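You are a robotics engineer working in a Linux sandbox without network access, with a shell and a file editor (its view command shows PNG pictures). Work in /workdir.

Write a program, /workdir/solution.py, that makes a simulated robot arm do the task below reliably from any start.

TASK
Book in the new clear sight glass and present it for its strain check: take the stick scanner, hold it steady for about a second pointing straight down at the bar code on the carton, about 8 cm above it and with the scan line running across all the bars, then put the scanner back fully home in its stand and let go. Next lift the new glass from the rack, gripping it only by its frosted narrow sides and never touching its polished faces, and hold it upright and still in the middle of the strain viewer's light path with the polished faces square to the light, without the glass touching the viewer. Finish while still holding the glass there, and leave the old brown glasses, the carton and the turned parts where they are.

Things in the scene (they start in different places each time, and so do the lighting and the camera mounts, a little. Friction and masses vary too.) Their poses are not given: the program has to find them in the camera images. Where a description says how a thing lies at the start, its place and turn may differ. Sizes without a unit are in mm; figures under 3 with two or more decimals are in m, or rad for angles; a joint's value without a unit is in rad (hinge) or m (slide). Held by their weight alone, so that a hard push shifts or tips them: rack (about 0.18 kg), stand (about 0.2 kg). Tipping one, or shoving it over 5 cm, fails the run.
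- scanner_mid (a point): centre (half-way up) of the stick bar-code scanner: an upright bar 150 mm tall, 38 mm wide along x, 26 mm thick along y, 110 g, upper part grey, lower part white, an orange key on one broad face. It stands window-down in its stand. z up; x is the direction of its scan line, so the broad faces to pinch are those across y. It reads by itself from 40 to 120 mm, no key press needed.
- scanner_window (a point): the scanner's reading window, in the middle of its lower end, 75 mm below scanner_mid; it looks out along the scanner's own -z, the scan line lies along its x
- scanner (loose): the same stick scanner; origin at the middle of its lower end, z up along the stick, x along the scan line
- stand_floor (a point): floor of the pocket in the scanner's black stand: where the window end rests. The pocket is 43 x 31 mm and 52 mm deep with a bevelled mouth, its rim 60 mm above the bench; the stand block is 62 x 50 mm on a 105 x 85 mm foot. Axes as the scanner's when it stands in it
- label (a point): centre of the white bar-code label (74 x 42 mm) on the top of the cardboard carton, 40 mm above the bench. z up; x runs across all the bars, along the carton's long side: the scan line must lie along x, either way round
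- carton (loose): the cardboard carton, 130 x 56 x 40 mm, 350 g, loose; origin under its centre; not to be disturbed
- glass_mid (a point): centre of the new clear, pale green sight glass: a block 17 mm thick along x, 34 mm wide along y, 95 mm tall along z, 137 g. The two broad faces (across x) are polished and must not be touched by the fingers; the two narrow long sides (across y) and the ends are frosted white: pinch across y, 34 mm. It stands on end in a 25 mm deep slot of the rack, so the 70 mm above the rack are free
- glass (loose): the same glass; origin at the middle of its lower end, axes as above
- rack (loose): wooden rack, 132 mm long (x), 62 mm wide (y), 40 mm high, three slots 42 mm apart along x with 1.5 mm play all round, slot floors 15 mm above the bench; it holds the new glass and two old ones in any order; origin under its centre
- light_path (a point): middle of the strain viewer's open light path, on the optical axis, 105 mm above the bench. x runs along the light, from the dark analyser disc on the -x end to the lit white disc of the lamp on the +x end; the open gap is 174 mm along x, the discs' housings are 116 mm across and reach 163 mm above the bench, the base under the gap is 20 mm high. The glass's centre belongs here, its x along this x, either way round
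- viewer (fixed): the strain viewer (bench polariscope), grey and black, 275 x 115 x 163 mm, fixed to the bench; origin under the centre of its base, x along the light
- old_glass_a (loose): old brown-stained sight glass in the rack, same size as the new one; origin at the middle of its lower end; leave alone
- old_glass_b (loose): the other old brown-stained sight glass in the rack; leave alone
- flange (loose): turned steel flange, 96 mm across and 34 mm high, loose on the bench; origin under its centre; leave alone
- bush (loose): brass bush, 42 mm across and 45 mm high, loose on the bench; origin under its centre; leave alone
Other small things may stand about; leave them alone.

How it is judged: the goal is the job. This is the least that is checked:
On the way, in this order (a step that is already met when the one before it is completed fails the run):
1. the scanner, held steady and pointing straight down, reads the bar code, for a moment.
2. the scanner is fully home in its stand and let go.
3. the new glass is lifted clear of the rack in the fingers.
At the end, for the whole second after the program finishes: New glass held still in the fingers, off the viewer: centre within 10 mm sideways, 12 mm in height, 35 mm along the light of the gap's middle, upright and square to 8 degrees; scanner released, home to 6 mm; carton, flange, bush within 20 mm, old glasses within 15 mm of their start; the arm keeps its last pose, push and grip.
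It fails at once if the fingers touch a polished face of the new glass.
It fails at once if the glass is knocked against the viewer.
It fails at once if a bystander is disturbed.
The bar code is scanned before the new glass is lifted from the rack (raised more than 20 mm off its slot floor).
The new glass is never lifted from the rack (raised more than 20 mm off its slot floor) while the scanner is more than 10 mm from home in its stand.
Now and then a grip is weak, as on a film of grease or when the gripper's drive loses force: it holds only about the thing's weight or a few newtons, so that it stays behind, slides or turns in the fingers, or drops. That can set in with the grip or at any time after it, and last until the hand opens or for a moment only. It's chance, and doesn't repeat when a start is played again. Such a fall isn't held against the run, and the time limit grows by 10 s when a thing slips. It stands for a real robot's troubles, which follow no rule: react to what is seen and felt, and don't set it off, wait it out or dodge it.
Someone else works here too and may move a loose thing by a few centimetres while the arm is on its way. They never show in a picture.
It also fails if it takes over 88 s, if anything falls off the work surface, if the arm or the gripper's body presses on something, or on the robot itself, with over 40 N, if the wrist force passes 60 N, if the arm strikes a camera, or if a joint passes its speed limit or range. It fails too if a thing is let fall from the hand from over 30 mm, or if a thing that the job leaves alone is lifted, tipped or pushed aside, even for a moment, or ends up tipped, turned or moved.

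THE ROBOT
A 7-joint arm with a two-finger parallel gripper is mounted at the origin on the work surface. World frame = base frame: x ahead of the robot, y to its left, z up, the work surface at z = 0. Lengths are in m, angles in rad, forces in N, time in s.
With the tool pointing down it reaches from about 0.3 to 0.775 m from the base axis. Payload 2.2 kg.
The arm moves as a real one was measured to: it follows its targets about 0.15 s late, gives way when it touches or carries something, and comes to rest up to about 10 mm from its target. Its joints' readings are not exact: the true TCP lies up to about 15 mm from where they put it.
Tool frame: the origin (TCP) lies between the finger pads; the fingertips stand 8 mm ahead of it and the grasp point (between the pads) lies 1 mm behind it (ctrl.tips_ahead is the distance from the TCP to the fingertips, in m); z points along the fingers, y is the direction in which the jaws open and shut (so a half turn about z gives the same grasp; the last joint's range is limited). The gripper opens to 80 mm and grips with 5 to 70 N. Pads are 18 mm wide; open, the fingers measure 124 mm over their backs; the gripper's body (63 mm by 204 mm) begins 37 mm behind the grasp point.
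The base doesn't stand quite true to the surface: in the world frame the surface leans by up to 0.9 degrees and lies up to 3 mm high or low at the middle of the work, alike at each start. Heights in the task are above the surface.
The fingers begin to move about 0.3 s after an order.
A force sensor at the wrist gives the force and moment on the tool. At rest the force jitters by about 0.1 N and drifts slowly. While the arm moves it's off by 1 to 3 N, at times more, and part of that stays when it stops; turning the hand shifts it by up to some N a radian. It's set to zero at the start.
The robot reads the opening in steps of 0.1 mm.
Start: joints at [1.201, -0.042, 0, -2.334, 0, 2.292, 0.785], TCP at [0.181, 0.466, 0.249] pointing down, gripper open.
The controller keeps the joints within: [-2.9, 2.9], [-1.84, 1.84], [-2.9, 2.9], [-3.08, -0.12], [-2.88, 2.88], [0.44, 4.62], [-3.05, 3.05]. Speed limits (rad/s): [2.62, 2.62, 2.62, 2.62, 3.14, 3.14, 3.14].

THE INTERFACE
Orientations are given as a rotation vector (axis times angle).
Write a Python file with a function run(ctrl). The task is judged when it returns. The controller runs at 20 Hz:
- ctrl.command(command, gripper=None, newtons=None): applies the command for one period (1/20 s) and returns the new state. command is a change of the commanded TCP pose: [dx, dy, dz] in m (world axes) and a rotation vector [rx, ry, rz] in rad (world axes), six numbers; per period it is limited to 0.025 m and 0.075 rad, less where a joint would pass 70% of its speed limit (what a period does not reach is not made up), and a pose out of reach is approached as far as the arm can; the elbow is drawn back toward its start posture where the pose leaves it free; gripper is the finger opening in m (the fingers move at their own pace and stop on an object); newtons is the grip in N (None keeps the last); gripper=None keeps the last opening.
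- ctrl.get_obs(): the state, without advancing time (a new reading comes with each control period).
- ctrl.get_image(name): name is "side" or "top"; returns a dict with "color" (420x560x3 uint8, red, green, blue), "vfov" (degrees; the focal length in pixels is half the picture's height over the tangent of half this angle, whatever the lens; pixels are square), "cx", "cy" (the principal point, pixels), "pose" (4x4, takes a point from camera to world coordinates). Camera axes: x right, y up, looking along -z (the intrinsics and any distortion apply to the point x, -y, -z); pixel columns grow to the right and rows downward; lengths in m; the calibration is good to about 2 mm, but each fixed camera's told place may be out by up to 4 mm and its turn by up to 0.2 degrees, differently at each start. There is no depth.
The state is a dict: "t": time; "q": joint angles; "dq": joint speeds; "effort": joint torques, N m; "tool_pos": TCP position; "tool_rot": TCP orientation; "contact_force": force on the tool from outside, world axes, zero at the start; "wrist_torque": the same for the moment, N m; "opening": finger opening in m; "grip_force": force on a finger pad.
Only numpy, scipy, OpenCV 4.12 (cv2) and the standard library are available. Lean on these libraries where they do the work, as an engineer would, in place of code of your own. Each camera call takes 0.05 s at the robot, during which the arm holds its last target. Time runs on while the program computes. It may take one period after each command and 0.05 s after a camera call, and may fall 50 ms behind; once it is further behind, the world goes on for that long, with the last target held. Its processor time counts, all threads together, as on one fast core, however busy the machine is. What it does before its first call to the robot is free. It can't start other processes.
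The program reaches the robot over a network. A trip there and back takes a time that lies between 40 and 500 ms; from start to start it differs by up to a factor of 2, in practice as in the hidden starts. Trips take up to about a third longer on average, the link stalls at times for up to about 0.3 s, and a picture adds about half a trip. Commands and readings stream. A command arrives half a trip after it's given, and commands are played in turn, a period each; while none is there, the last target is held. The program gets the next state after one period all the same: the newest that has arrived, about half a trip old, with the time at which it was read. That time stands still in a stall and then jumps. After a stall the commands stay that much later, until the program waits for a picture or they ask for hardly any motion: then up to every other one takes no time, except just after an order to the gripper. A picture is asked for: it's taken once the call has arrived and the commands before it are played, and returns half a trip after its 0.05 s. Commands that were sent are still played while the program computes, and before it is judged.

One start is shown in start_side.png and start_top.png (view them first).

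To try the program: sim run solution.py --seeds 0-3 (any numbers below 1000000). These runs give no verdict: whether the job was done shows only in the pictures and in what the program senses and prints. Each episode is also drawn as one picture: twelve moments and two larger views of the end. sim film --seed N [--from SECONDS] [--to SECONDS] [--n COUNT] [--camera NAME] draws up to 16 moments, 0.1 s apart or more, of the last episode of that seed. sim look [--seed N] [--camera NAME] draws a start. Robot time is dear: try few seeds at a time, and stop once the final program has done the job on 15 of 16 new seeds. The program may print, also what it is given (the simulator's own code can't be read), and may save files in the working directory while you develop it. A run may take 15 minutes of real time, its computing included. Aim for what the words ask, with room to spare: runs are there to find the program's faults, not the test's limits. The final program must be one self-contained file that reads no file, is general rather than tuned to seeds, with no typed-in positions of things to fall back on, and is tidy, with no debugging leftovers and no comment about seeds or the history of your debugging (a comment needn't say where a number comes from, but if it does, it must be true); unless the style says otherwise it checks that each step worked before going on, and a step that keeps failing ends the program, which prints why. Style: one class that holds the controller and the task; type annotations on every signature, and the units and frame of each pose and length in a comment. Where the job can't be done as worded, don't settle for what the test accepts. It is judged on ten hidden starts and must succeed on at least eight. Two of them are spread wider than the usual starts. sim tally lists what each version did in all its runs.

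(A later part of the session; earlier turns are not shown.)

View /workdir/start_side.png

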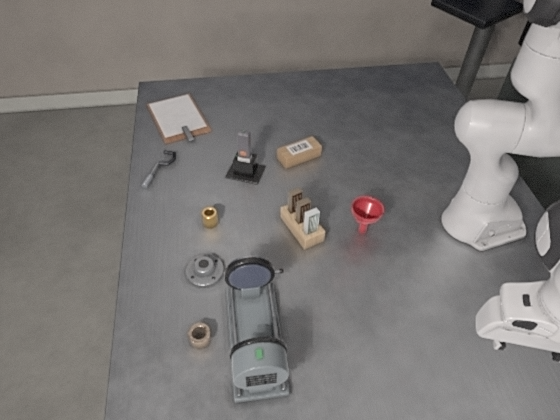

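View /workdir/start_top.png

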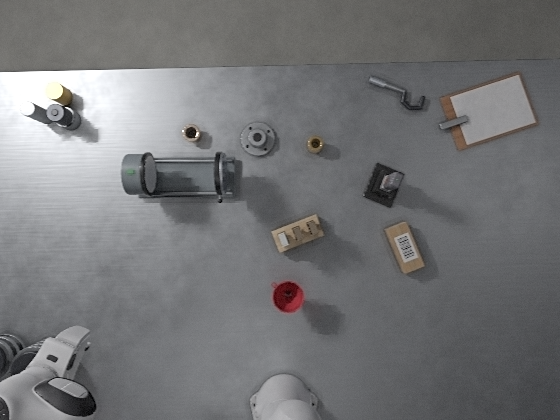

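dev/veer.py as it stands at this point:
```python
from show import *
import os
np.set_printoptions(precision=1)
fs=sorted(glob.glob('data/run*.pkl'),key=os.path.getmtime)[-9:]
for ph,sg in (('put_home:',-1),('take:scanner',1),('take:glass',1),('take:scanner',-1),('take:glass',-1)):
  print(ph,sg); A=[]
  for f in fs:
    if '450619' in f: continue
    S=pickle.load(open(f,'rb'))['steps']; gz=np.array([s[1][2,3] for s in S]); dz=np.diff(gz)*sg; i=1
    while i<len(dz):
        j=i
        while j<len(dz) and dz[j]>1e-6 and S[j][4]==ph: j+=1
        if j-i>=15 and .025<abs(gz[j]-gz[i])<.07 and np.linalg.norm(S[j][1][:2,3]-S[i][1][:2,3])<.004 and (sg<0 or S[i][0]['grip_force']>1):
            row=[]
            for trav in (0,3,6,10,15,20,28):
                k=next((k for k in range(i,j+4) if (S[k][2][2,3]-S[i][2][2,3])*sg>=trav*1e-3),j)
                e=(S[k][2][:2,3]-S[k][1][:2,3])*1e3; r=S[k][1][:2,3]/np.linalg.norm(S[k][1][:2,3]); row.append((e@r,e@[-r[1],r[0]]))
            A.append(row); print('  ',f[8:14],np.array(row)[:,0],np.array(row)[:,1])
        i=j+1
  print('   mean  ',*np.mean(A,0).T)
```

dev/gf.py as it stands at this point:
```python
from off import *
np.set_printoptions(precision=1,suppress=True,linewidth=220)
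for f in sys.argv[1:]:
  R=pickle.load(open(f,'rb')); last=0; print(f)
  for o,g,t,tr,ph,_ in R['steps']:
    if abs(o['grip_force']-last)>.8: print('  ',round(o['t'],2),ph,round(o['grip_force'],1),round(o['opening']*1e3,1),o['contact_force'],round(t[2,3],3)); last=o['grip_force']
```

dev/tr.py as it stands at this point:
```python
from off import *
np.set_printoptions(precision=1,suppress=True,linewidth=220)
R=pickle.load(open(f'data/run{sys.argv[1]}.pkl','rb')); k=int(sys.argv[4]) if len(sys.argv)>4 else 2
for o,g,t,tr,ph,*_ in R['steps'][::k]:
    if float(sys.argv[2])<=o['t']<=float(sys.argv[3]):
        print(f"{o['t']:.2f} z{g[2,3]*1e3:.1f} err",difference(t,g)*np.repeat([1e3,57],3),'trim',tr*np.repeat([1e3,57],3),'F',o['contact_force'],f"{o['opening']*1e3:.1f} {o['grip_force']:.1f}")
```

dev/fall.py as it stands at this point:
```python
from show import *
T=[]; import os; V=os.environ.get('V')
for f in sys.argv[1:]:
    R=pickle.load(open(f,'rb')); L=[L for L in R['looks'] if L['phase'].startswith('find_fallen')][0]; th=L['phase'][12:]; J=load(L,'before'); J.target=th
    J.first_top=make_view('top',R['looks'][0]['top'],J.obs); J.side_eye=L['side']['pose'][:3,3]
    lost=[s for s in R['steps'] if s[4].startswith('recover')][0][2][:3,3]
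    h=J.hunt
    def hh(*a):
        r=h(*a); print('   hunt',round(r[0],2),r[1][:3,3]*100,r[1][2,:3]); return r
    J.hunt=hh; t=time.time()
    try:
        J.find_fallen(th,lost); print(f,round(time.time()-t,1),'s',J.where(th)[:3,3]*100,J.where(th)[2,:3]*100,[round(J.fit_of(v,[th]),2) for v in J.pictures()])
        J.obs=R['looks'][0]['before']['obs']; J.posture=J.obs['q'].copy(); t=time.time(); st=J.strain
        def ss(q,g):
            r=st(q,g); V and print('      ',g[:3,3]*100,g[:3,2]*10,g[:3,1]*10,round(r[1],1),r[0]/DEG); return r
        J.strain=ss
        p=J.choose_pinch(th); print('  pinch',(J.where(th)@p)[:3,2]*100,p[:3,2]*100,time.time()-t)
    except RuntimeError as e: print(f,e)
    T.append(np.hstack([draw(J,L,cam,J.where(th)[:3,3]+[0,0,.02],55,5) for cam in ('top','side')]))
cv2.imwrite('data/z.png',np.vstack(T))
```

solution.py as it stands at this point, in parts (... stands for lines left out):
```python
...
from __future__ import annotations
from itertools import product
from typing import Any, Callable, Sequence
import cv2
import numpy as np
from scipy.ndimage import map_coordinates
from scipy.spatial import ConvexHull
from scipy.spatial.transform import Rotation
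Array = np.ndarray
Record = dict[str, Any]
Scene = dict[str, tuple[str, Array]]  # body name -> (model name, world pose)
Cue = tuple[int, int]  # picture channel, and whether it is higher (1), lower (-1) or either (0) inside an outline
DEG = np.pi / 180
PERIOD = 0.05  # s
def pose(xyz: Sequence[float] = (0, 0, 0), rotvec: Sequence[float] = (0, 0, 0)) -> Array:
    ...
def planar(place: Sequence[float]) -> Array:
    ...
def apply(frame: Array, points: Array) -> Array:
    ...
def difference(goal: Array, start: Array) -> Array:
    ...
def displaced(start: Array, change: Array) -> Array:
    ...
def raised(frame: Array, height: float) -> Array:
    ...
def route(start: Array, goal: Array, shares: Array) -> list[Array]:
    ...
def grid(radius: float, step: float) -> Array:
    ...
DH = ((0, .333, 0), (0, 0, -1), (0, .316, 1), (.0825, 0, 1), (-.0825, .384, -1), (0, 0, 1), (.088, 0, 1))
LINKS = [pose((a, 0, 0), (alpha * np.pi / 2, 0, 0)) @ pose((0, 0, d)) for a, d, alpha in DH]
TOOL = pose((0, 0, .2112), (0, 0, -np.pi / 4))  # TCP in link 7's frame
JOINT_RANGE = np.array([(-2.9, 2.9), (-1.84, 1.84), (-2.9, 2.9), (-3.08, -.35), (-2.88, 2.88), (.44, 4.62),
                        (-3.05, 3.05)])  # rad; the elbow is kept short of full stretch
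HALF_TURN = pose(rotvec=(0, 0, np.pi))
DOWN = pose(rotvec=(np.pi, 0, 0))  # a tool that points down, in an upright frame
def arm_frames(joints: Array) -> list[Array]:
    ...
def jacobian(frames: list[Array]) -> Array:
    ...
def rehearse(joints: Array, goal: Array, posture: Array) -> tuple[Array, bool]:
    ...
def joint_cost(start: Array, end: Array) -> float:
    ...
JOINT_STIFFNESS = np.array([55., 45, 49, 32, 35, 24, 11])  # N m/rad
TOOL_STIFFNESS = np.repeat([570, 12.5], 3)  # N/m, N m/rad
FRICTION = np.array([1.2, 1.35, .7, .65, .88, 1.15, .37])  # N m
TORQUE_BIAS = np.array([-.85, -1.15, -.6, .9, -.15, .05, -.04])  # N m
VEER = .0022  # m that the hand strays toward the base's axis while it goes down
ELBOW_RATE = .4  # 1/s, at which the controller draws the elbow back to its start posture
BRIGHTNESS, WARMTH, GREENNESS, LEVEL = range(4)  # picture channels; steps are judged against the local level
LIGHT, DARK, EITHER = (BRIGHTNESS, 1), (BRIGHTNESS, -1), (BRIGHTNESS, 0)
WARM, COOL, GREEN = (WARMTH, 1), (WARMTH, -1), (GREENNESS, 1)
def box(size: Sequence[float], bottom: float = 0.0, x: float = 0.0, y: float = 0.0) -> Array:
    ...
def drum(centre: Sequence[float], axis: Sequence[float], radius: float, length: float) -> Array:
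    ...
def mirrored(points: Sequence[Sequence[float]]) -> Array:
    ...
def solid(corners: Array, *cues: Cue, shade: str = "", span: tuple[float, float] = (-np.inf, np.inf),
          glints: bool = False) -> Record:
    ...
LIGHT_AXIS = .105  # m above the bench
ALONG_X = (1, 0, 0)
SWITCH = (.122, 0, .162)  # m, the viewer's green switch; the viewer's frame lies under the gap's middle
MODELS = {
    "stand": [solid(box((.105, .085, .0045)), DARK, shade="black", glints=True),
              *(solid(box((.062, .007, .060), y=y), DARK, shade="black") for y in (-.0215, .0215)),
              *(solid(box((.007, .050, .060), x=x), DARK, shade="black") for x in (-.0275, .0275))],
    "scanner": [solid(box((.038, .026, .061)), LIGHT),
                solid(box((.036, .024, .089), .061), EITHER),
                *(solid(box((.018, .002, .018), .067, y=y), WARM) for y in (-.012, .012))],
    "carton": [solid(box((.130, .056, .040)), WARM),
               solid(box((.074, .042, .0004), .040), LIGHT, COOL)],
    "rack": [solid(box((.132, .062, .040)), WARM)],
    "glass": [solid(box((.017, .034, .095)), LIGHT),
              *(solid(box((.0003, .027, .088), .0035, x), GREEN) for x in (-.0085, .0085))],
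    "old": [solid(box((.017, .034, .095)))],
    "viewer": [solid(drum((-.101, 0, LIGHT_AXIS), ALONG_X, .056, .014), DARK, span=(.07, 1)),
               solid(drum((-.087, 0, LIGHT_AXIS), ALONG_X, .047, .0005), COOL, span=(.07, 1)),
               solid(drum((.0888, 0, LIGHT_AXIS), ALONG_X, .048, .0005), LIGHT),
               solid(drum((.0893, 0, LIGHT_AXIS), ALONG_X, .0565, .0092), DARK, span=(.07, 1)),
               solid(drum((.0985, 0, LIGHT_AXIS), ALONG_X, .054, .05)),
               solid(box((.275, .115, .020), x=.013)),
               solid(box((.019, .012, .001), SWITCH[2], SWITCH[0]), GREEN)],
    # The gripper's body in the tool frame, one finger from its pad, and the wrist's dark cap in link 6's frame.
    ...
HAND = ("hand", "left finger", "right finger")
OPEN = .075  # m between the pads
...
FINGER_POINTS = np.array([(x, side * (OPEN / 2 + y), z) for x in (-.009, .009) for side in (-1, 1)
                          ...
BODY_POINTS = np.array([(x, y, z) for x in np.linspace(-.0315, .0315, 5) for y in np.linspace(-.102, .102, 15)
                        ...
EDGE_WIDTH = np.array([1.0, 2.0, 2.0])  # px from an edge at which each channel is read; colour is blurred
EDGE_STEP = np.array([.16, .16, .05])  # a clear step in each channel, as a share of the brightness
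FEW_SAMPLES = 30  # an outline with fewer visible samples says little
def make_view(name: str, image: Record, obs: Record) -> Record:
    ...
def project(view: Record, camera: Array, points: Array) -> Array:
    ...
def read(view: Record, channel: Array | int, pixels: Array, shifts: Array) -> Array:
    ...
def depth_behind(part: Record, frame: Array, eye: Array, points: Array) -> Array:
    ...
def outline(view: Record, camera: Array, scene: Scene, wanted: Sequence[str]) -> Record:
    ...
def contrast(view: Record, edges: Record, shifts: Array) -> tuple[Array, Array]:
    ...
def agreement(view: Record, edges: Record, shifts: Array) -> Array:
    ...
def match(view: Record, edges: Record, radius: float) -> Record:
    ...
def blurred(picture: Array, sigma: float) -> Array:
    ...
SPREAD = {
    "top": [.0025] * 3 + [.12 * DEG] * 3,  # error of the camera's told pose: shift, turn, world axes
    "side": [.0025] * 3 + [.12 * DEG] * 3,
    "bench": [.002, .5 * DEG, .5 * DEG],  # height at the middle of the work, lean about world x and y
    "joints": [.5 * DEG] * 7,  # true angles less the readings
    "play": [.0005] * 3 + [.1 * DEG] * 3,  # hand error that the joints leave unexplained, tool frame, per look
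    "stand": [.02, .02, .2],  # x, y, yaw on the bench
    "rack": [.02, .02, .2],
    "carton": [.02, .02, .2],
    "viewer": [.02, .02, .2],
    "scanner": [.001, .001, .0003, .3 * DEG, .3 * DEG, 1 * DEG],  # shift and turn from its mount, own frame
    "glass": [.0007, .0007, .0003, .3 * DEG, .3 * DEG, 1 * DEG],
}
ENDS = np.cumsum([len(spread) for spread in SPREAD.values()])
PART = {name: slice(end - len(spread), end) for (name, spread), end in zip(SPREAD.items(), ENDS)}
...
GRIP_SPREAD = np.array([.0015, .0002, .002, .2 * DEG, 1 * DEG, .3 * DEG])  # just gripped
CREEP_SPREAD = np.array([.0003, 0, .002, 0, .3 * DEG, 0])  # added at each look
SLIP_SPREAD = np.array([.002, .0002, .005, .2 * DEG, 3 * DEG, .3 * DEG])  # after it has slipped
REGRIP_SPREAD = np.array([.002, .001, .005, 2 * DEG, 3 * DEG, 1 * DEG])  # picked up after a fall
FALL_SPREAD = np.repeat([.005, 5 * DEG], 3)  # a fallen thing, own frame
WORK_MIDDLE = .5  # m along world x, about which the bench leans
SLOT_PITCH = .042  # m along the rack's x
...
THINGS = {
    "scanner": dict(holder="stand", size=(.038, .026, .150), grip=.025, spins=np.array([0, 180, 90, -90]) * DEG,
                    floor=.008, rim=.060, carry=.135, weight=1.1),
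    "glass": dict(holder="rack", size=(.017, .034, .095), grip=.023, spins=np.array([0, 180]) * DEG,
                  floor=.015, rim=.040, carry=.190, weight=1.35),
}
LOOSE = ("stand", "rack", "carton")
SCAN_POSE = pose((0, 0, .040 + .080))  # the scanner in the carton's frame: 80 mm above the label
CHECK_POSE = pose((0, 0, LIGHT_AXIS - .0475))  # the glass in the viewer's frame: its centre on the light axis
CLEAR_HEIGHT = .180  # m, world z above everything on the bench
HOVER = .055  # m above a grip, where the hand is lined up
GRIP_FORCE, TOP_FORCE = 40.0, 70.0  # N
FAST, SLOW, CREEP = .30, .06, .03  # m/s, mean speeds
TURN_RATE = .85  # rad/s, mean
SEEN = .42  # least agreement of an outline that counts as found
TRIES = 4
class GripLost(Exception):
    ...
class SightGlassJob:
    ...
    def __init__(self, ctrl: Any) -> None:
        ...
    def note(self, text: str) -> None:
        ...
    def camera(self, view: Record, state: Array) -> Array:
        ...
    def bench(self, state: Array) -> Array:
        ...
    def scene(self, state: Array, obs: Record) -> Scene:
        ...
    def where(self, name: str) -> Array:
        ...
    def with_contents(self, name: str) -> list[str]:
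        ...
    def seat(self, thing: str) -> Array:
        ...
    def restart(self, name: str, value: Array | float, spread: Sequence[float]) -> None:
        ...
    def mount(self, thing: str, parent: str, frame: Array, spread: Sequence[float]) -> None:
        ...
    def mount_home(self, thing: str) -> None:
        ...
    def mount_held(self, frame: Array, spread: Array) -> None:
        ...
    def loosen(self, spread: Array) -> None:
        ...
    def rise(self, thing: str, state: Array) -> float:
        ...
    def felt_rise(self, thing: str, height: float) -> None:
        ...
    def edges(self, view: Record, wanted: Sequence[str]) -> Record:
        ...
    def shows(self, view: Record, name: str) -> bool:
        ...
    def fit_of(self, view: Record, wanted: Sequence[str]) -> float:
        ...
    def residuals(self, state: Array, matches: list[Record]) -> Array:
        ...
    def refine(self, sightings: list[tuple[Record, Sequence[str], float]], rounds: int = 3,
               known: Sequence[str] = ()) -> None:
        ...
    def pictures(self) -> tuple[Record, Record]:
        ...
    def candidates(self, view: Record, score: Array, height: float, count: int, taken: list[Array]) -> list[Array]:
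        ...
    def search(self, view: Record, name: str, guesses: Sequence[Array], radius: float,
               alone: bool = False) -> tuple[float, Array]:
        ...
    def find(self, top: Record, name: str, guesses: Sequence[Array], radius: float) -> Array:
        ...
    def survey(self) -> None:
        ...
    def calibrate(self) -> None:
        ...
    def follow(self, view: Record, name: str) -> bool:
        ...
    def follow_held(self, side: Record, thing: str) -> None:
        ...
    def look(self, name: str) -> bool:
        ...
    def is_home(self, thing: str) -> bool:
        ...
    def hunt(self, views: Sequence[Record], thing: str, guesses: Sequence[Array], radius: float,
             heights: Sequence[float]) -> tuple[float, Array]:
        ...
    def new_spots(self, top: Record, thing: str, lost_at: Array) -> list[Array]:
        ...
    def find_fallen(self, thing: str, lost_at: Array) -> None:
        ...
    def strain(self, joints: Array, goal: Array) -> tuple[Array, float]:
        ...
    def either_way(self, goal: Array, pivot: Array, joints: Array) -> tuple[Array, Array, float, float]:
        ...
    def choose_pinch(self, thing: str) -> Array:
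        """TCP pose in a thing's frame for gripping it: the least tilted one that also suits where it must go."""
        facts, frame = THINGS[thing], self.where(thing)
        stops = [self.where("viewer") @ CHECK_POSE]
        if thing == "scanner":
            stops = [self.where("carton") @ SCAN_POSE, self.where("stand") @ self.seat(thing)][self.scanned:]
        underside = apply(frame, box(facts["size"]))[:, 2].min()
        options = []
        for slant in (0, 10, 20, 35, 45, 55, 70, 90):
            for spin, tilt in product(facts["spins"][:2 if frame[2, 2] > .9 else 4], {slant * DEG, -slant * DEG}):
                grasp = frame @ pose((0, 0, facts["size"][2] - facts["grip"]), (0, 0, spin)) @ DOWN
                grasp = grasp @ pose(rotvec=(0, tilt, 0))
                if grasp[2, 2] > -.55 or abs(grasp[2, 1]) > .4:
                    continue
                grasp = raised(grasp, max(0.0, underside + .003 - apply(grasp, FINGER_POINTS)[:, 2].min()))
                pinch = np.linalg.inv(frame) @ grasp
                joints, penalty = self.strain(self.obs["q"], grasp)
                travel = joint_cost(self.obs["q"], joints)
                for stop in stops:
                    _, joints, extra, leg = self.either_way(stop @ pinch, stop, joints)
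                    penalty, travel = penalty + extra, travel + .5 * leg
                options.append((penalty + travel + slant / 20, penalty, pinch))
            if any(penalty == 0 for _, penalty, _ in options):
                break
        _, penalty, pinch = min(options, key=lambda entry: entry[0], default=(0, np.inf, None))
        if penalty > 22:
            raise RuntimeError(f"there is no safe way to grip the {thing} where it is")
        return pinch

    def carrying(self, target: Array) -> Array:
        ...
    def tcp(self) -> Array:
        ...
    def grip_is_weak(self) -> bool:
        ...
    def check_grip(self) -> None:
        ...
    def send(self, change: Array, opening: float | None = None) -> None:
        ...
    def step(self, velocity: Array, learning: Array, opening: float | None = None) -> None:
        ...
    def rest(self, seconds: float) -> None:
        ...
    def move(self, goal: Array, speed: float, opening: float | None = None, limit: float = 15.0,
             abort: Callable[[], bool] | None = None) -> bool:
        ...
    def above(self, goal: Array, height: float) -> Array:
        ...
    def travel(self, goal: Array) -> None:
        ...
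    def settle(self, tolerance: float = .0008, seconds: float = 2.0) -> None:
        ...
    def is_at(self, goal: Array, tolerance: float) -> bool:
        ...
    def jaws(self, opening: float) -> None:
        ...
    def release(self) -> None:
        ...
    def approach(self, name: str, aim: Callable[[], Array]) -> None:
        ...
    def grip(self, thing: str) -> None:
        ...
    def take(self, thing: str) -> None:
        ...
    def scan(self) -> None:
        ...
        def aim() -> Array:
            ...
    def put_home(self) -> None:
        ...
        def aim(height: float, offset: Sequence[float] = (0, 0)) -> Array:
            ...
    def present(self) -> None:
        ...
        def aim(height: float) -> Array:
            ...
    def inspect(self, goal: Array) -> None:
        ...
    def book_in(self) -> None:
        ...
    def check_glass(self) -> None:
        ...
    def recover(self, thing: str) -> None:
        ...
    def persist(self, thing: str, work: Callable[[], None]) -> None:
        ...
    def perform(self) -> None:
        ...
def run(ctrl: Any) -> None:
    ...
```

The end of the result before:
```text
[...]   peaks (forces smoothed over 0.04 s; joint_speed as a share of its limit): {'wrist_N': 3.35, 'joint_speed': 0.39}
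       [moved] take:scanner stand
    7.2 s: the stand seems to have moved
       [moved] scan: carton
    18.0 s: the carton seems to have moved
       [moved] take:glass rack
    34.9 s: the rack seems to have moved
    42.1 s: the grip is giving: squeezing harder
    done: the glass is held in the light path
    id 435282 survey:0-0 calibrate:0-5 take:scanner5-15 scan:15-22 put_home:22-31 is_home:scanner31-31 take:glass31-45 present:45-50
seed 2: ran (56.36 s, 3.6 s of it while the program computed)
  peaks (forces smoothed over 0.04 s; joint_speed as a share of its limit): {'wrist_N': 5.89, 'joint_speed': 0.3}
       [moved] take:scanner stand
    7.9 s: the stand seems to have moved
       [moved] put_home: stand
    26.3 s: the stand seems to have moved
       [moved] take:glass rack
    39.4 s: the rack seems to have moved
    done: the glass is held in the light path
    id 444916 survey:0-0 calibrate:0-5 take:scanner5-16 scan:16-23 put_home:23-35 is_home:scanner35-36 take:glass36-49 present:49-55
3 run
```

```bash
cd /workdir && export OMP_NUM_THREADS=1; python3 dev/veer.py | grep -A9 -E "put_home"; python3 dev/gf.py data/run435282.pkl | tail -30;  python3 dev/show.py 435282 34 52; cp data/z.png data/z1.png; V=1 python3 dev/fall.py data/run450619.pkl | tail -40; sim tally | tail -4
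```

View /workdir/data/z.png

```text
put_home: -1
   445034 [ 0.9 -1.  -1.5 -1.6 -1.6 -1.5 -1.2] [1.7 0.8 0.7 0.6 0.5 0.4 0.3]
   459938 [-0.  -0.2 -0.5 -0.7 -0.9 -0.9 -0.8] [ 0.1 -0.1 -0.1 -0.  -0.  -0.   0. ]
   449338 [-0.  -1.6 -2.  -2.1 -2.  -1.7 -1.2] [-0.2 -0.1 -0.   0.1  0.2  0.3  0.3]
   465384 [-0.  -1.5 -2.  -2.2 -2.1 -1.9 -1.4] [-0.6 -0.6 -0.6 -0.6 -0.6 -0.6 -0.6]
   446634 [ 0.8 -2.2 -2.8 -2.9 -2.7 -2.3 -1.7] [-0.1  0.   0.1  0.2  0.3  0.3  0.3]
   461492 [ 0.5 -2.4 -3.1 -3.1 -2.9 -2.5 -2. ] [0.9 0.7 0.6 0.6 0.5 0.4 0.4]
   435282 [-0.4 -0.1 -0.2 -0.2 -0.3 -0.3 -0.4] [ 0.2  0.1  0.   0.  -0.  -0.  -0.1]
   444916 [ 0.3 -0.6 -0.5 -0.5 -0.5 -0.5 -0.5] [-0.2 -0.1 -0.   0.   0.1  0.1  0.2]
   mean   [ 0.3 -1.2 -1.6 -1.7 -1.6 -1.4 -1.1] [0.2 0.1 0.1 0.1 0.1 0.1 0.1]
data/run435282.pkl
   12.0 take:scanner 1.2 26.9 [-0.1 -0.2  0.1] 0.134
   12.05 take:scanner 39.1 26.0 [-0.5 -0.1 -0.2] 0.133
   29.67 put_home: 0.7 26.8 [-0.  -0.2  0.9] 0.134
   41.13 take:glass 39.9 33.8 [0.3 0.2 1.8] 0.086
   42.13 take:glass 14.6 33.9 [-0.5  0.1 -0.8] 0.105
   42.18 take:glass 12.8 33.9 [ 0.1 -0.2 -0.9] 0.107
   42.28 take:glass 70.0 33.6 [ 0.8 -0.3 -0.3] 0.112
34.9 look:rack hand[ 0.3 -0.2  0.3 -0. ]0.74 rack[-25.4 -24.8   0.   -8. ]0.88  75.0 0.0 [ 0.5 -0.2  0. ]
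37.6 look:rack hand[-0.3 -0.4 -0.1  0. ]0.91 rack[-0.4  0.1 -0.1 -0.2]0.86  75.0 0.0 [0.5 0.2 0.3]
39.4 look:rack hand[ 0.1 -0.1  0.1 -0. ]0.93 rack[-0.3 -0.1 -0.2 -0.1]0.87  75.0 0.0 [0.1 0.5 0.3]
42.9 look:rack hand[ 0.1  0.2 -0.1  0. ]0.93 rack[-0.  -0.1 -0.1 -0.1]0.87 glass[-0.1  0.4 -0.2  0. ]0.57 [ 0.7 -0.1 73.3] 33.6 70.0 [-0.2 -0.4 -1.3]
44.7 look:rack hand[-0.1 -0.  -0.1  0.1]0.95 rack[ 0.1 -0.1 -0.   0. ]0.88 glass[ 0.4  3.2 -2.6  0.1]0.70 [ 3.9 -0.3 75.9] 33.6 70.0 [-0.1  0.  -2. ]
49.5 look:viewer hand[ 0.2  0.3 -0.3 -0. ]-0.10 viewer[ 0.  -0.   0.1 -0. ]0.40 glass[ 0.7 -1.3 -1.4 -0. ]0.39 [ 2.4 -0.2 77.1] 33.6 70.0 [ 0.3  0.1 -1. ]
50.3 look:viewer hand[ 0.1 -0.   0.1 -0. ]-0.11 viewer[ 0.  -0.   0.1 -0. ]0.40 glass[ 0.1 -0.3  0.2 -0. ]0.38 [ 2.1 -0.2 77. ] 33.6 70.0 [ 0.3  0.  -1. ]
       [ 44.4 -20.   24.5] [ 2.8 -5.  -8.2] [8.7 4.9 0. ] 100.0 [ 102.    17.8 -125.4 -152.9  -37.1  168.1  -60.6]
       [ 44.4 -20.1  24.5] [-2.8  5.  -8.2] [-8.7 -4.9 -0. ] 100.0 [ 143.6  -30.9  220.  -222.7  100.5 -134.8  143. ]
       [ 59.6 -38.1  13.4] [ 0.1 -5.8 -8.2] [10.   0.2  0. ] 0.0 [  -2.5   40.1  -29.9 -102.9  -28.1  152.1  -46.2]
       [ 59.6 -38.1  13.4] [-0.1  5.7 -8.2] [-10.   -0.2  -0. ] 100.0 [ 108.7  -88.3  -94.8  -51.8  -52.8   80.8 -243.9]
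       [ 42.1 -17.8   5.6] [ 6.  -5.3 -6. ] [ 6.1  7.9 -0.8] 0.0 [  21.1   23.3  -35.3 -147.  -154.9  145.1   46.8]
       [ 44.4 -20.   24.5] [ 2.8 -5.  -8.2] [-8.7 -4.9 -0. ] 100.0 [  53.1   23.8  -72.  -121.4 -186.8  206.1  -81.1]
       [ 44.4 -20.1  24.5] [-2.8  5.  -8.2] [8.7 4.9 0. ] 100.0 [  -2.7   57.5  -51.6  -75.8 -132.7  282.6   47.7]
       [ 59.6 -38.1  13.4] [ 0.1 -5.8 -8.2] [-10.   -0.2  -0. ] 100.0 [ -15.    91.5  -92.3  -15.1 -118.6  252.9  -71.6]
       [ 59.6 -38.1  13.4] [-0.1  5.7 -8.2] [10.   0.2  0. ] 100.0 [-100.1   22.4  104.    37.4   42.8  229.4  107.4]
       [ 42.1 -17.8   5.6] [ 5.  -4.6 -7.3] [-6.1 -7.9  0.8] 100.0 [  -2.2   19.1  -17.8 -143.  -150.3  156.1  211.9]
       [ 44.4 -20.   24.5] [ 3.5 -6.2 -7. ] [8.7 4.9 0. ] 100.0 [  19.6  -12.9  -40.9 -149.2  -90.3  146.3  -20.1]
       [ 44.4 -20.1  24.5] [-3.4  6.1 -7.1] [-8.7 -4.9 -0. ] 100.0 [ -23.2   54.1  -16.3  -65.6 -150.4  283.   242.8]
       [ 59.6 -38.1  13.4] [ 0.2 -7.1 -7.1] [10.   0.2  0. ] 0.0 [   2.5   42.2  -34.7 -103.3  -43.5  152.3  -30. ]
       [ 59.6 -38.1  13.4] [-0.1  7.  -7.1] [-10.   -0.2  -0. ] 100.0 [  33.3   18.6 -102.2 -210.2  -89.3  257.2 -184.8]
       [ 42.1 -17.8   5.6] [ 5.  -4.6 -7.3] [ 6.1  7.9 -0.8] 100.0 [  11.7   21.6  -30.1 -142.  -153.8  158.5   39.9]
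       [ 44.4 -20.   24.5] [ 3.5 -6.2 -7. ] [-8.7 -4.9 -0. ] 100.0 [  65.5   35.9  -85.3 -126.7 -175.1  198.   -86.6]
       [ 44.4 -20.1  24.5] [-3.4  6.1 -7.1] [8.7 4.9 0. ] 100.0 [  -7.3   62.8  -48.5  -69.  -130.6  291.9   49.1]
       [ 59.6 -38.1  13.4] [ 0.2 -7.1 -7.1] [-10.   -0.2  -0. ] 100.0 [  -1.6   90.7  -87.   -35.6 -131.   241.9  -72.3]
       [ 59.6 -38.1  13.4] [-0.1  7.  -7.1] [10.   0.2  0. ] 100.0 [ 1003.    281.4    15.5 -1538.2  -253.8   -65.8   814.9]
       [ 42.1 -17.8   5.6] [ 3.9 -3.9 -8.4] [-6.1 -7.9  0.8] 100.0 [  34.5   40.2  -52.5 -156.3  -17.8  211.8   95.6]
       [ 44.4 -20.   24.5] [ 4.  -7.2 -5.7] [8.7 4.9 0. ] 0.0 [  77.9   51.1 -103.5 -153.8  -63.   191.8  -18.5]
       [ 44.4 -20.   24.5] [-4.   7.1 -5.8] [-8.7 -4.9 -0. ] 0.0 [ -7.   30.2 -32.7 -96.9  31.5  68.2  58.3]
       [ 59.6 -38.1  13.4] [ 0.2 -8.2 -5.7] [10.   0.2  0. ] 0.0 [  13.5   48.9  -46.3 -103.9  -47.5  153.8  -20. ]
       [ 59.6 -38.1  13.4] [-0.1  8.2 -5.8] [-10.   -0.2  -0. ] 100.0 [-242.1    6.5 -309.2  136.3  -90.4  533.5 -807.2]
       [ 42.1 -17.8   5.6] [ 3.9 -3.9 -8.4] [ 6.1  7.9 -0.8] 100.0 [   3.9   22.5  -26.4 -136.6 -147.   171.6   29. ]
       [ 44.4 -20.   24.5] [ 4.  -7.2 -5.7] [-8.7 -4.9 -0. ] 100.0 [  71.4   47.2  -88.3 -131.2 -171.8  191.1  -81.9]
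       [ 44.4 -20.   24.5] [-4.   7.1 -5.8] [8.7 4.9 0. ] 100.0 [ -10.7   68.2  -46.3  -62.8 -127.7  300.9   50.7]
       [ 59.6 -38.1  13.4] [ 0.2 -8.2 -5.7] [-10.   -0.2  -0. ] 100.0 [-22.  123.2 172.8 -54.3 -45.5 268.7 288.7]
       [ 59.6 -38.1  13.4] [-0.1  8.2 -5.8] [10.   0.2  0. ] 100.0 [-444.9 -329.6   25.5  243.4 -307.5  545.7  618.5]
       [ 42.1 -17.8   5.6] [ 2.  -2.5 -9.5] [-6.1 -7.9  0.8] 0.0 [  12.2   22.6  -29.2 -152.9    4.4  187.6   63.6]
       [ 44.4 -20.   24.5] [ 4.6 -8.2 -3.4] [8.7 4.9 0. ] 0.0 [  77.6   82.   -96.1 -157.8  -48.   204.    -9.8]
       [ 44.4 -20.   24.5] [-4.6  8.2 -3.5] [-8.7 -4.9 -0. ] 0.0 [-16.   39.2 -26.3 -86.6  35.1  53.2  59.3]
       [ 59.6 -38.1  13.4] [ 0.2 -9.4 -3.4] [10.   0.2  0. ] 0.0 [  26.    63.2  -59.5 -103.9  -47.7  153.8   -8.7]
       [ 59.6 -38.1  13.4] [-0.2  9.4 -3.4] [-10.   -0.2  -0. ] 192.0 [ 31.   81.4   9.9 -74.3  92.7 308.  -91.2]
       [ 42.1 -17.8   5.6] [ 2.  -2.5 -9.5] [ 6.1  7.9 -0.8] 0.0 [   7.6   23.   -36.1 -147.6  -55.6  185.8  -66.3]
       [ 44.4 -20.   24.5] [ 4.6 -8.2 -3.4] [-8.7 -4.9 -0. ] 100.0 [  18.8   -8.7  -31.4 -153.5 -116.4  125.6 -169.4]
       [ 44.4 -20.   24.5] [-4.6  8.2 -3.5] [8.7 4.9 0. ] 0.0 [ -34.2   36.1   -2.8  -87.9   27.7   58.5 -112.5]
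       [ 59.6 -38.1  13.4] [ 0.2 -9.4 -3.4] [-10.   -0.2  -0. ] 100.0 [  -2.5   43.3  -22.6 -100.8  -83.6  130.  -176. ]
       [ 59.6 -38.1  13.4] [-0.2  9.4 -3.4] [10.   0.2  0. ] 134.8 [-46.3 139.5  30.2  74.9  33.1  23.  -51.9]
  pinch [ 19.5 -25.1 -94.8] [ -0.  -94.  -34.2] 0.3113894462585449
version 8, dev/dev_solution.py: 3 runs, on seeds 0-2; peak wrist force 19 N, highest fall 105 mm, largest shift of a thing to be left alone 0 mm
version 9, dev/dev_solution.py: 7 runs, on seeds 0,30-35; peak wrist force 14 N, highest fall 105 mm, largest shift of a thing to be left alone 1 mm
version 10, dev/dev_solution.py: 3 runs, on seeds 0-2; peak wrist force 6 N, highest fall 105 mm, largest shift of a thing to be left alone 0 mm
The program as it stands hasn't run.
```

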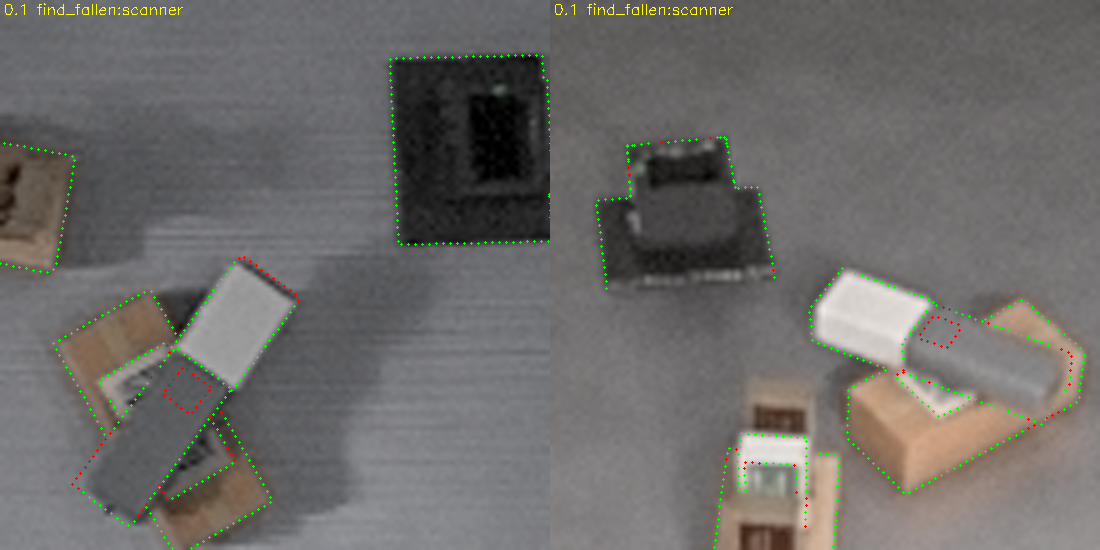

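```bash
cd /workdir && export OMP_NUM_THREADS=1; sed "s/J.obs=R\['looks'\]\[0\]\['before'\]\['obs'\]; J.posture=J.obs\['q'\].copy()/J.posture=R['looks'][0]['before']['obs']['q']; print(J.obs['q']\/DEG)/" dev/fall.py > dev/fall2.py; V=1 python3 dev/fall2.py data/run450619.pkl | grep -v hunt| awk 'NR<4 || (NR-3)%5==0'
```

```text
data/run450619.pkl 3.8 s [ 52.  -25.4   5.1] [ 8.4 99.6  3.6] [0.59, 0.66]
[  40.    -3.4   27.9 -133.6    1.1  130.9   44.7]
       [ 42.1 -17.8   5.6] [ 6.  -5.3 -6. ] [-6.1 -7.9  0.8] 100.0 [  -0.4   19.1  -16.4 -148.1 -153.   141.4  217.3]
       [ 42.1 -17.8   5.6] [ 6.  -5.3 -6. ] [ 6.1  7.9 -0.8] 0.0 [  16.1   21.9  -31.1 -147.3 -154.3  144.1   44.2]
       [ 42.1 -17.8   5.6] [ 5.  -4.6 -7.3] [-6.1 -7.9  0.8] 100.0 [ -10.1   18.4  -10.6 -143.4 -148.9  154.8  208.4]
       [ 42.1 -17.8   5.6] [ 5.  -4.6 -7.3] [ 6.1  7.9 -0.8] 0.0 [   8.2   20.9  -27.  -142.3 -152.8  157.9   37.7]
       [ 42.1 -17.8   5.6] [ 3.9 -3.9 -8.4] [-6.1 -7.9  0.8] 100.0 [ -16.    19.6   -8.8 -139.  -137.7  167.1  193.6]
       [ 42.1 -17.8   5.6] [ 3.9 -3.9 -8.4] [ 6.1  7.9 -0.8] 0.0 [  -0.7   21.6  -22.5 -137.2 -144.2  170.5   24.7]
       [ 42.1 -17.8   5.6] [ 2.  -2.5 -9.5] [-6.1 -7.9  0.8] 0.0 [  12.5   22.7  -32.4 -152.9   -9.   187.6   74.6]
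       [ 42.1 -17.8   5.6] [ 2.  -2.5 -9.5] [ 6.1  7.9 -0.8] 0.0 [   4.7   22.6  -34.  -146.3  -62.9  184.7  -60.1]
       [ 42.1 -17.8   5.6] [ -0.8  -0.4 -10. ] [-6.1 -7.9  0.8] 0.0 [  11.6   21.7  -29.9 -142.    17.2  156.4   49.7]
       [ 42.1 -17.8   5.6] [ -0.8  -0.4 -10. ] [ 6.1  7.9 -0.8] 0.0 [  -7.8   18.8  -13.2 -142.5    0.6  157.5 -118.3]
data/run450619.pkl there is no safe way to grip the scanner where it is
```

```bash
cd /workdir && export OMP_NUM_THREADS=1; for k in 449338 465384 472347; do python3 dev/gf.py data/run$k.pkl; done; cat dev/gf.py; python3 dev/tr.py 465384 12 14.5 2;python3 dev/tr.py 449338 12 13.5 2
```

```text
data/run449338.pkl
   12.11 take:scanner 39.8 25.9 [ 0.7  0.7 -0.6] 0.135
   12.31 take:scanner 16.9 26.0 [-0.2  0.2  0.5] 0.135
   12.36 take:scanner 4.4 26.0 [0.  0.  0.2] 0.135
   12.4 take:scanner 3.5 26.0 [ 0.  -0.1  0.1] 0.135
   13.15 recover:scanner 0.1 27.1 [ 0.3  0.4 -0.3] 0.135
   20.16 take:scanner 40.0 25.8 [ 0.2 -0.2 -0.1] 0.135
   41.04 put_home: 0.0 27.4 [ 0.2  0.3 -0.1] 0.135
   50.61 take:glass 40.0 33.8 [ 0.2  0.3 -0.2] 0.088
   53.13 take:glass 11.9 33.9 [-0.3  0.6 -2.5] 0.171
   53.19 take:glass 40.0 33.8 [ 0.4  0.1 -1.7] 0.186
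   53.24 take:glass 70.0 33.6 [ 0.5 -0.  -0.9] 0.199
data/run465384.pkl
   11.67 take:scanner 39.8 25.9 [ 0.1 -0.1  0.3] 0.134
   12.47 take:scanner 28.8 25.9 [ 0.3  0.2 -1.9] 0.145
   12.52 take:scanner 26.2 25.9 [ 0.3  0.3 -1.6] 0.147
   14.02 recover:scanner 0.0 27.5 [-0.   0.1 -0.4] 0.133
   20.19 take:scanner 40.1 25.8 [ 0.6 -0.1  0.4] 0.135
   38.78 put_home: 0.0 27.9 [-0.   0.1 -0.2] 0.135
   48.23 take:glass 40.0 33.8 [-0.1 -0.3 -0.7] 0.087
   48.38 take:glass 32.4 33.8 [ 0.2 -0.  -0.4] 0.087
   48.42 take:glass 27.2 33.9 [ 0.1 -0.1 -0.4] 0.087
   49.27 recover:glass 0.1 35.4 [-0.2 -0.1 -0.3] 0.087
   55.89 take:glass 40.0 33.8 [ 0.2 -0.5 -0.4] 0.086
data/run472347.pkl
   12.38 take:scanner 39.9 25.8 [ 0.3 -0.2  0.4] 0.135
   30.97 put_back:scanner 0.0 31.9 [-0.  -0.2  0.3] 0.135
   40.87 take:glass 39.9 33.8 [-0.2  0.4  0.1] 0.086
   40.97 take:glass 24.6 33.9 [ 0.4  0.1 -0.7] 0.086
   41.01 take:glass 21.7 33.9 [ 0.5  0.3 -0.4] 0.086
from off import *
np.set_printoptions(precision=1,suppress=True,linewidth=220)
for f in sys.argv[1:]:
  R=pickle.load(open(f,'rb')); last=0; print(f)
  for o,g,t,tr,ph,_ in R['steps']:
    if abs(o['grip_force']-last)>.8: print('  ',round(o['t'],2),ph,round(o['grip_force'],1),round(o['opening']*1e3,1),o['contact_force'],round(t[2,3],3)); last=o['grip_force']
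12.02 z136.9 err [ 1.  -0.6 -2.8 -0.   0.  -0. ] trim [  -43.9  -371.8 -1100.1    -0.1   -25.9    13.5] F [-0.2  0.4 -2. ] 25.9 39.7
12.12 z138.9 err [ 1.6 -1.  -2.3 -0.1 -0.2 -0. ] trim [  -50.6  -374.3 -1103.8    -4.    -25.9    13. ] F [-0.3 -0.1 -1.3] 25.9 39.7
12.22 z141.5 err [ 1.8 -1.2 -2.  -0.1 -0.3 -0. ] trim [  -56.3  -363.3 -1117.9    -9.5   -26.4    10.7] F [ 0.   0.2 -1.4] 25.9 39.7
12.32 z144.7 err [ 1.7 -1.1 -2.9 -0.1 -0.3  0. ] trim [  -58.   -342.  -1138.    -16.1   -27.3     7.1] F [-0.2 -0.5 -1.1] 25.9 39.7
12.42 z148.3 err [ 1.6 -1.  -4.3 -0.1 -0.3  0. ] trim [  -56.1  -319.4 -1160.    -22.6   -28.4     3.4] F [ 0.3 -0.7 -1.3] 25.9 39.7
12.52 z152.3 err [ 1.4 -0.8 -5.5 -0.  -0.2  0. ] trim [  -54.6  -298.7 -1184.5   -28.6   -29.6    -0.1] F [ 0.3  0.3 -1.6] 25.9 26.2
12.62 z146.7 err [-0.3  0.4  3.6  0.1  0.1  0. ] trim [  -54.   -289.7 -1196.9   -31.3   -30.1    -1.6] F [ 0.3  0.2 -1.7] 25.9 25.9
12.72 z146.7 err [-0.1  0.5  6.2  0.1  0.   0. ] trim [  -54.   -289.7 -1196.9   -31.3   -30.1    -1.6] F [ 0.6 -0.6 -0.3] 25.9 25.9
12.82 z146.7 err [-0.7  0.8  3.7  0.1  0.1  0. ] trim [  -54.   -289.7 -1196.9   -31.3   -30.1    -1.6] F [ 0.4  0.4 -1.6] 25.9 25.9
12.92 z145.5 err [-0.9  0.6  2.2  0.1  0.  -0. ] trim [  -58.8  -296.2 -1204.7   -29.8   -30.3    -0.6] F [ 0.3  0.2 -1.5] 25.9 25.9
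13.02 z142.4 err [-0.8  0.5  4.3  0.  -0.  -0. ] trim [  -53.2  -302.1 -1204.2   -26.6   -30.4     0.9] F [ 0.3  0.1 -1.3] 25.9 25.9
13.12 z138.3 err [-0.8  0.5  7.9 -0.  -0.1 -0. ] trim [  -40.2  -301.6 -1195.3   -23.1   -30.5     1.7] F [-0.2 -0.  -1. ] 25.9 25.9
13.22 z134.3 err [-1.2  1.   9.9 -0.1 -0.1 -0. ] trim [  -33.7  -293.8 -1191.8   -19.8   -30.6     1.8] F [ 0.2  0.1 -1.3] 25.9 25.9
13.32 z131.2 err [-1.9  1.3  9.1 -0.1 -0.1 -0. ] trim [  -32.6  -281.1 -1191.8   -14.7   -30.8     1.8] F [-0.3 -0.8 -1. ] 25.9 25.9
13.42 z129.9 err [-2.   1.2  6.  -0.1 -0.1  0. ] trim [  -26.5  -263.2 -1181.5    -6.5   -30.7     1.9] F [ 0.4 -0.2 -0.8] 25.9 25.9
13.52 z129.9 err [-1.6  1.1  2.9 -0.2 -0.1  0. ] trim [  -12.6  -247.3 -1157.6     2.1   -30.2     2.2] F [-0.1  0.5  1.3] 25.9 25.9
13.62 z129.9 err [-1.   1.2  2.8 -0.2 -0.2  0. ] trim [   -6.5  -231.  -1138.8    10.1   -29.6     2.1] F [-0.6  0.4 -0.7] 25.9 25.9
13.72 z129.9 err [-0.6  1.2  2.9 -0.1 -0.1  0.1] trim [  -16.2  -220.7 -1142.3    13.5   -29.4     1.8] F [-0.   0.2 -1.5] 25.9 25.9
13.82 z129.9 err [-0.2  1.   3.1  0.   0.   0.1] trim [  -16.2  -220.7 -1142.3    13.5   -29.4     1.8] F [ 0.4 -0.  -1.6] 25.9 25.9
13.92 z129.9 err [-0.   0.8  3.   0.1  0.1  0.1] trim [  -16.2  -220.7 -1142.3    13.5   -29.4     1.8] F [-0.   0.  -1.4] 25.9 25.9
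14.02 z129.9 err [0.1 0.7 3.1 0.1 0.1 0.1] trim [  -16.2  -220.7 -1142.3    13.5   -29.4     1.8] F [-0.   0.1 -0.4] 27.5 0.0
14.12 z129.9 err [0.5 0.4 3.7 0.1 0.1 0.1] trim [  -16.2  -220.7 -1142.3    13.5   -29.4     1.8] F [ 0.   0.3 -0.4] 35.8 0.0
14.22 z129.9 err [0.6 0.3 3.9 0.1 0.  0.1] trim [  -16.2  -220.7 -1142.3    13.5   -29.4     1.8] F [ 0.2 -0.1 -0. ] 45.7 0.0
14.32 z129.9 err [0.6 0.3 3.9 0.1 0.1 0.1] trim [  -16.2  -220.7 -1142.3    13.5   -29.4     1.8] F [ 0.4 -0.  -0.2] 55.7 0.0
14.42 z129.9 err [0.6 0.3 3.9 0.1 0.1 0.1] trim [  -16.2  -220.7 -1142.3    13.5   -29.4     1.8] F [ 0.1  0.1 -0.2] 65.7 0.0
12.06 z135.7 err [-0.5  0.2 -1.1  0.1  0.3 -0.1] trim [ 204.3 -435.5 -944.6  -19.6  -40.9    8.3] F [ 0.1 -0.1 -0.1] 30.2 0.0
12.15 z135.7 err [-0.6  0.2 -1.1  0.1  0.3 -0.1] trim [ 204.3 -435.5 -944.6  -19.6  -40.9    8.3] F [ 0.2 -0.  -0.7] 25.8 39.7
12.26 z135.7 err [-0.5  0.2 -1.1  0.1  0.3 -0.1] trim [ 204.3 -435.5 -944.6  -19.6  -40.9    8.3] F [-0.1 -0.1  0.6] 25.8 39.7
12.36 z134.6 err [ 0. -0. -0. -0. -0.  0.] trim [ 204.9 -445.9 -941.5  -18.9  -40.9    9.6] F [0.  0.  0.2] 26.0 4.4
12.46 z134.6 err [ 0.1 -0.   0.3 -0.  -0.   0. ] trim [ 204.9 -445.9 -941.5  -18.9  -40.9    9.6] F [-0.2 -0.2 -0.4] 26.0 3.4
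12.56 z134.6 err [ 0.5  0.1  0.7  0.  -0.1  0. ] trim [ 204.9 -445.9 -941.5  -18.9  -40.9    9.6] F [-0.   0.3 -0.2] 26.0 3.4
12.66 z134.4 err [ 0.6  0.2  0.9 -0.  -0.1 -0. ] trim [ 204.9 -445.9 -941.5  -18.9  -40.9    9.6] F [-0.2  0.   0.1] 26.0 3.4
12.76 z133.9 err [ 0.5  0.1  1.4 -0.  -0.1 -0. ] trim [ 204.9 -445.9 -941.5  -18.9  -40.9    9.6] F [-0.3  0.1 -0. ] 26.0 3.4
12.86 z133.9 err [ 0.5 -0.1  1.3 -0.  -0.1 -0. ] trim [ 204.9 -445.9 -941.5  -18.9  -40.9    9.6] F [-0.1  0.5  0.5] 26.0 3.4
12.96 z133.9 err [ 0.3  0.2  0.8 -0.1 -0.2 -0. ] trim [ 204.9 -445.9 -941.5  -18.9  -40.9    9.6] F [ 0.   0.4 -0. ] 26.0 3.4
13.06 z133.9 err [ 0.3  0.2  0.7 -0.1 -0.2 -0. ] trim [ 204.9 -445.9 -941.5  -18.9  -40.9    9.6] F [0.1 0.3 0. ] 26.0 3.4
13.15 z133.9 err [ 0.3  0.1  0.7 -0.1 -0.2 -0. ] trim [ 204.9 -445.9 -941.5  -18.9  -40.9    9.6] F [ 0.3  0.4 -0.3] 27.1 0.1
13.26 z133.9 err [ 0.3 -0.   0.7 -0.1 -0.2 -0. ] trim [ 204.9 -445.9 -941.5  -18.9  -40.9    9.6] F [-0.1  0.1 -0.2] 36.0 0.0
13.36 z133.9 err [ 0.3 -0.2  0.7 -0.1 -0.2 -0. ] trim [ 204.9 -445.9 -941.5  -18.9  -40.9    9.6] F [ 0.   0.  -0.2] 45.8 0.0
13.46 z133.9 err [ 0.3 -0.1  0.7 -0.1 -0.2 -0. ] trim [ 204.9 -445.9 -941.5  -18.9  -40.9    9.6] F [ 0.1  0.1 -0.4] 55.8 0.0
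```

```bash
cd /workdir && echo '{}' > dev/faults.txt && echo '{}' > dev/moves.txt && sed -i 's/for slant in (0, 10, 20, 35, 45, 55, 70, 90):/for slant in (0, 10, 20, 35, 45, 55, 62, 70, 80, 90):  # degrees/' solution.py && python3 - <<'E'
import ast,re
s=open('solution.py').read(); t=ast.parse(s)
for i,l in enumerate(s.split('\n'),1):
    if len(l)>120: print('long',i,len(l))
for n in ast.walk(t):
    if isinstance(n,ast.FunctionDef):
        if n.returns is None or any(a.annotation is None and a.arg!='self' for a in n.args.args): print('ann',n.name)
        if not ast.get_docstring(n): print('nodoc',n.name,n.lineno)
        if len(re.findall(r'\b'+n.name+r'\b',s))<2: print('unused',n.name)
for n in t.body:
    if isinstance(n,ast.Assign):
        for x in ast.walk(n.targets[0]):
            if isinstance(x,ast.Name) and len(re.findall(r'\b'+x.id+r'\b',s))<2: print('unused',x.id)
print(len(s.split('\n')))
E
python3 -m pyflakes solution.py 2>&1 | head; grep -n -i -E "seed|debug|todo" solution.py; sed -n 325,385p solution.py
```

```text
nodoc __init__ 383
unused __init__
nodoc aim 1030
nodoc aim 1053
nodoc aim 1074
1157
    return cv2.GaussianBlur(picture, (0, 0), sigma)


# ---------------------------------------------------------------- what is estimated and what is handled

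# The filter's state and each part's prior spread (m, rad).
SPREAD = {
    "top": [.0025] * 3 + [.12 * DEG] * 3,  # error of the camera's told pose: shift, turn, world axes
    "side": [.0025] * 3 + [.12 * DEG] * 3,
    "bench": [.002, .5 * DEG, .5 * DEG],  # height at the middle of the work, lean about world x and y
    "joints": [.5 * DEG] * 7,  # true angles less the readings
    "play": [.0005] * 3 + [.1 * DEG] * 3,  # hand error that the joints leave unexplained, tool frame, per look
    "stand": [.02, .02, .2],  # x, y, yaw on the bench
    "rack": [.02, .02, .2],
    "carton": [.02, .02, .2],
    "viewer": [.02, .02, .2],
    "scanner": [.001, .001, .0003, .3 * DEG, .3 * DEG, 1 * DEG],  # shift and turn from its mount, own frame
    "glass": [.0007, .0007, .0003, .3 * DEG, .3 * DEG, 1 * DEG],
}
ENDS = np.cumsum([len(spread) for spread in SPREAD.values()])
PART = {name: slice(end - len(spread), end) for (name, spread), end in zip(SPREAD.items(), ENDS)}
# A thing between the pads: y runs across the pads and z along the thing.
GRIP_SPREAD = np.array([.0015, .0002, .002, .2 * DEG, 1 * DEG, .3 * DEG])  # just gripped
CREEP_SPREAD = np.array([.0003, 0, .002, 0, .3 * DEG, 0])  # added at each look
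SLIP_SPREAD = np.array([.002, .0002, .005, .2 * DEG, 3 * DEG, .3 * DEG])  # after it has slipped
REGRIP_SPREAD = np.array([.002, .001, .005, 2 * DEG, 3 * DEG, 1 * DEG])  # picked up after a fall
FALL_SPREAD = np.repeat([.005, 5 * DEG], 3)  # a fallen thing, own frame
WORK_MIDDLE = .5  # m along world x, about which the bench leans
SLOT_PITCH = .042  # m along the rack's x

# size: m along the thing's own axes; grip: m below its top; spins: rad about its z of the allowed pinches
# (0 is across y); floor, rim: its holder's, m above the bench; carry: world z (m) that it is carried above;
# weight: N.
THINGS = {
    "scanner": dict(holder="stand", size=(.038, .026, .150), grip=.025, spins=np.array([0, 180, 90, -90]) * DEG,
                    floor=.008, rim=.060, carry=.135, weight=1.1),
    "glass": dict(holder="rack", size=(.017, .034, .095), grip=.023, spins=np.array([0, 180]) * DEG,
                  floor=.015, rim=.040, carry=.190, weight=1.35),
}
LOOSE = ("stand", "rack", "carton")
SCAN_POSE = pose((0, 0, .040 + .080))  # the scanner in the carton's frame: 80 mm above the label
CHECK_POSE = pose((0, 0, LIGHT_AXIS - .0475))  # the glass in the viewer's frame: its centre on the light axis
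CLEAR_HEIGHT = .180  # m, world z above everything on the bench
HOVER = .055  # m above a grip, where the hand is lined up
GRIP_FORCE, TOP_FORCE = 40.0, 70.0  # N
FAST, SLOW, CREEP = .30, .06, .03  # m/s, mean speeds
TURN_RATE = .85  # rad/s, mean
SEEN = .42  # least agreement of an outline that counts as found
TRIES = 4


class GripLost(Exception):
    """The thing in hand is not, or no longer, held well enough to go on."""


class SightGlassJob:
    """Holds the controller, the estimate of the scene and the steps of the task."""

    def __init__(self, ctrl: Any) -> None:
        self.ctrl = ctrl
        self.obs: Record = ctrl.get_obs()
```

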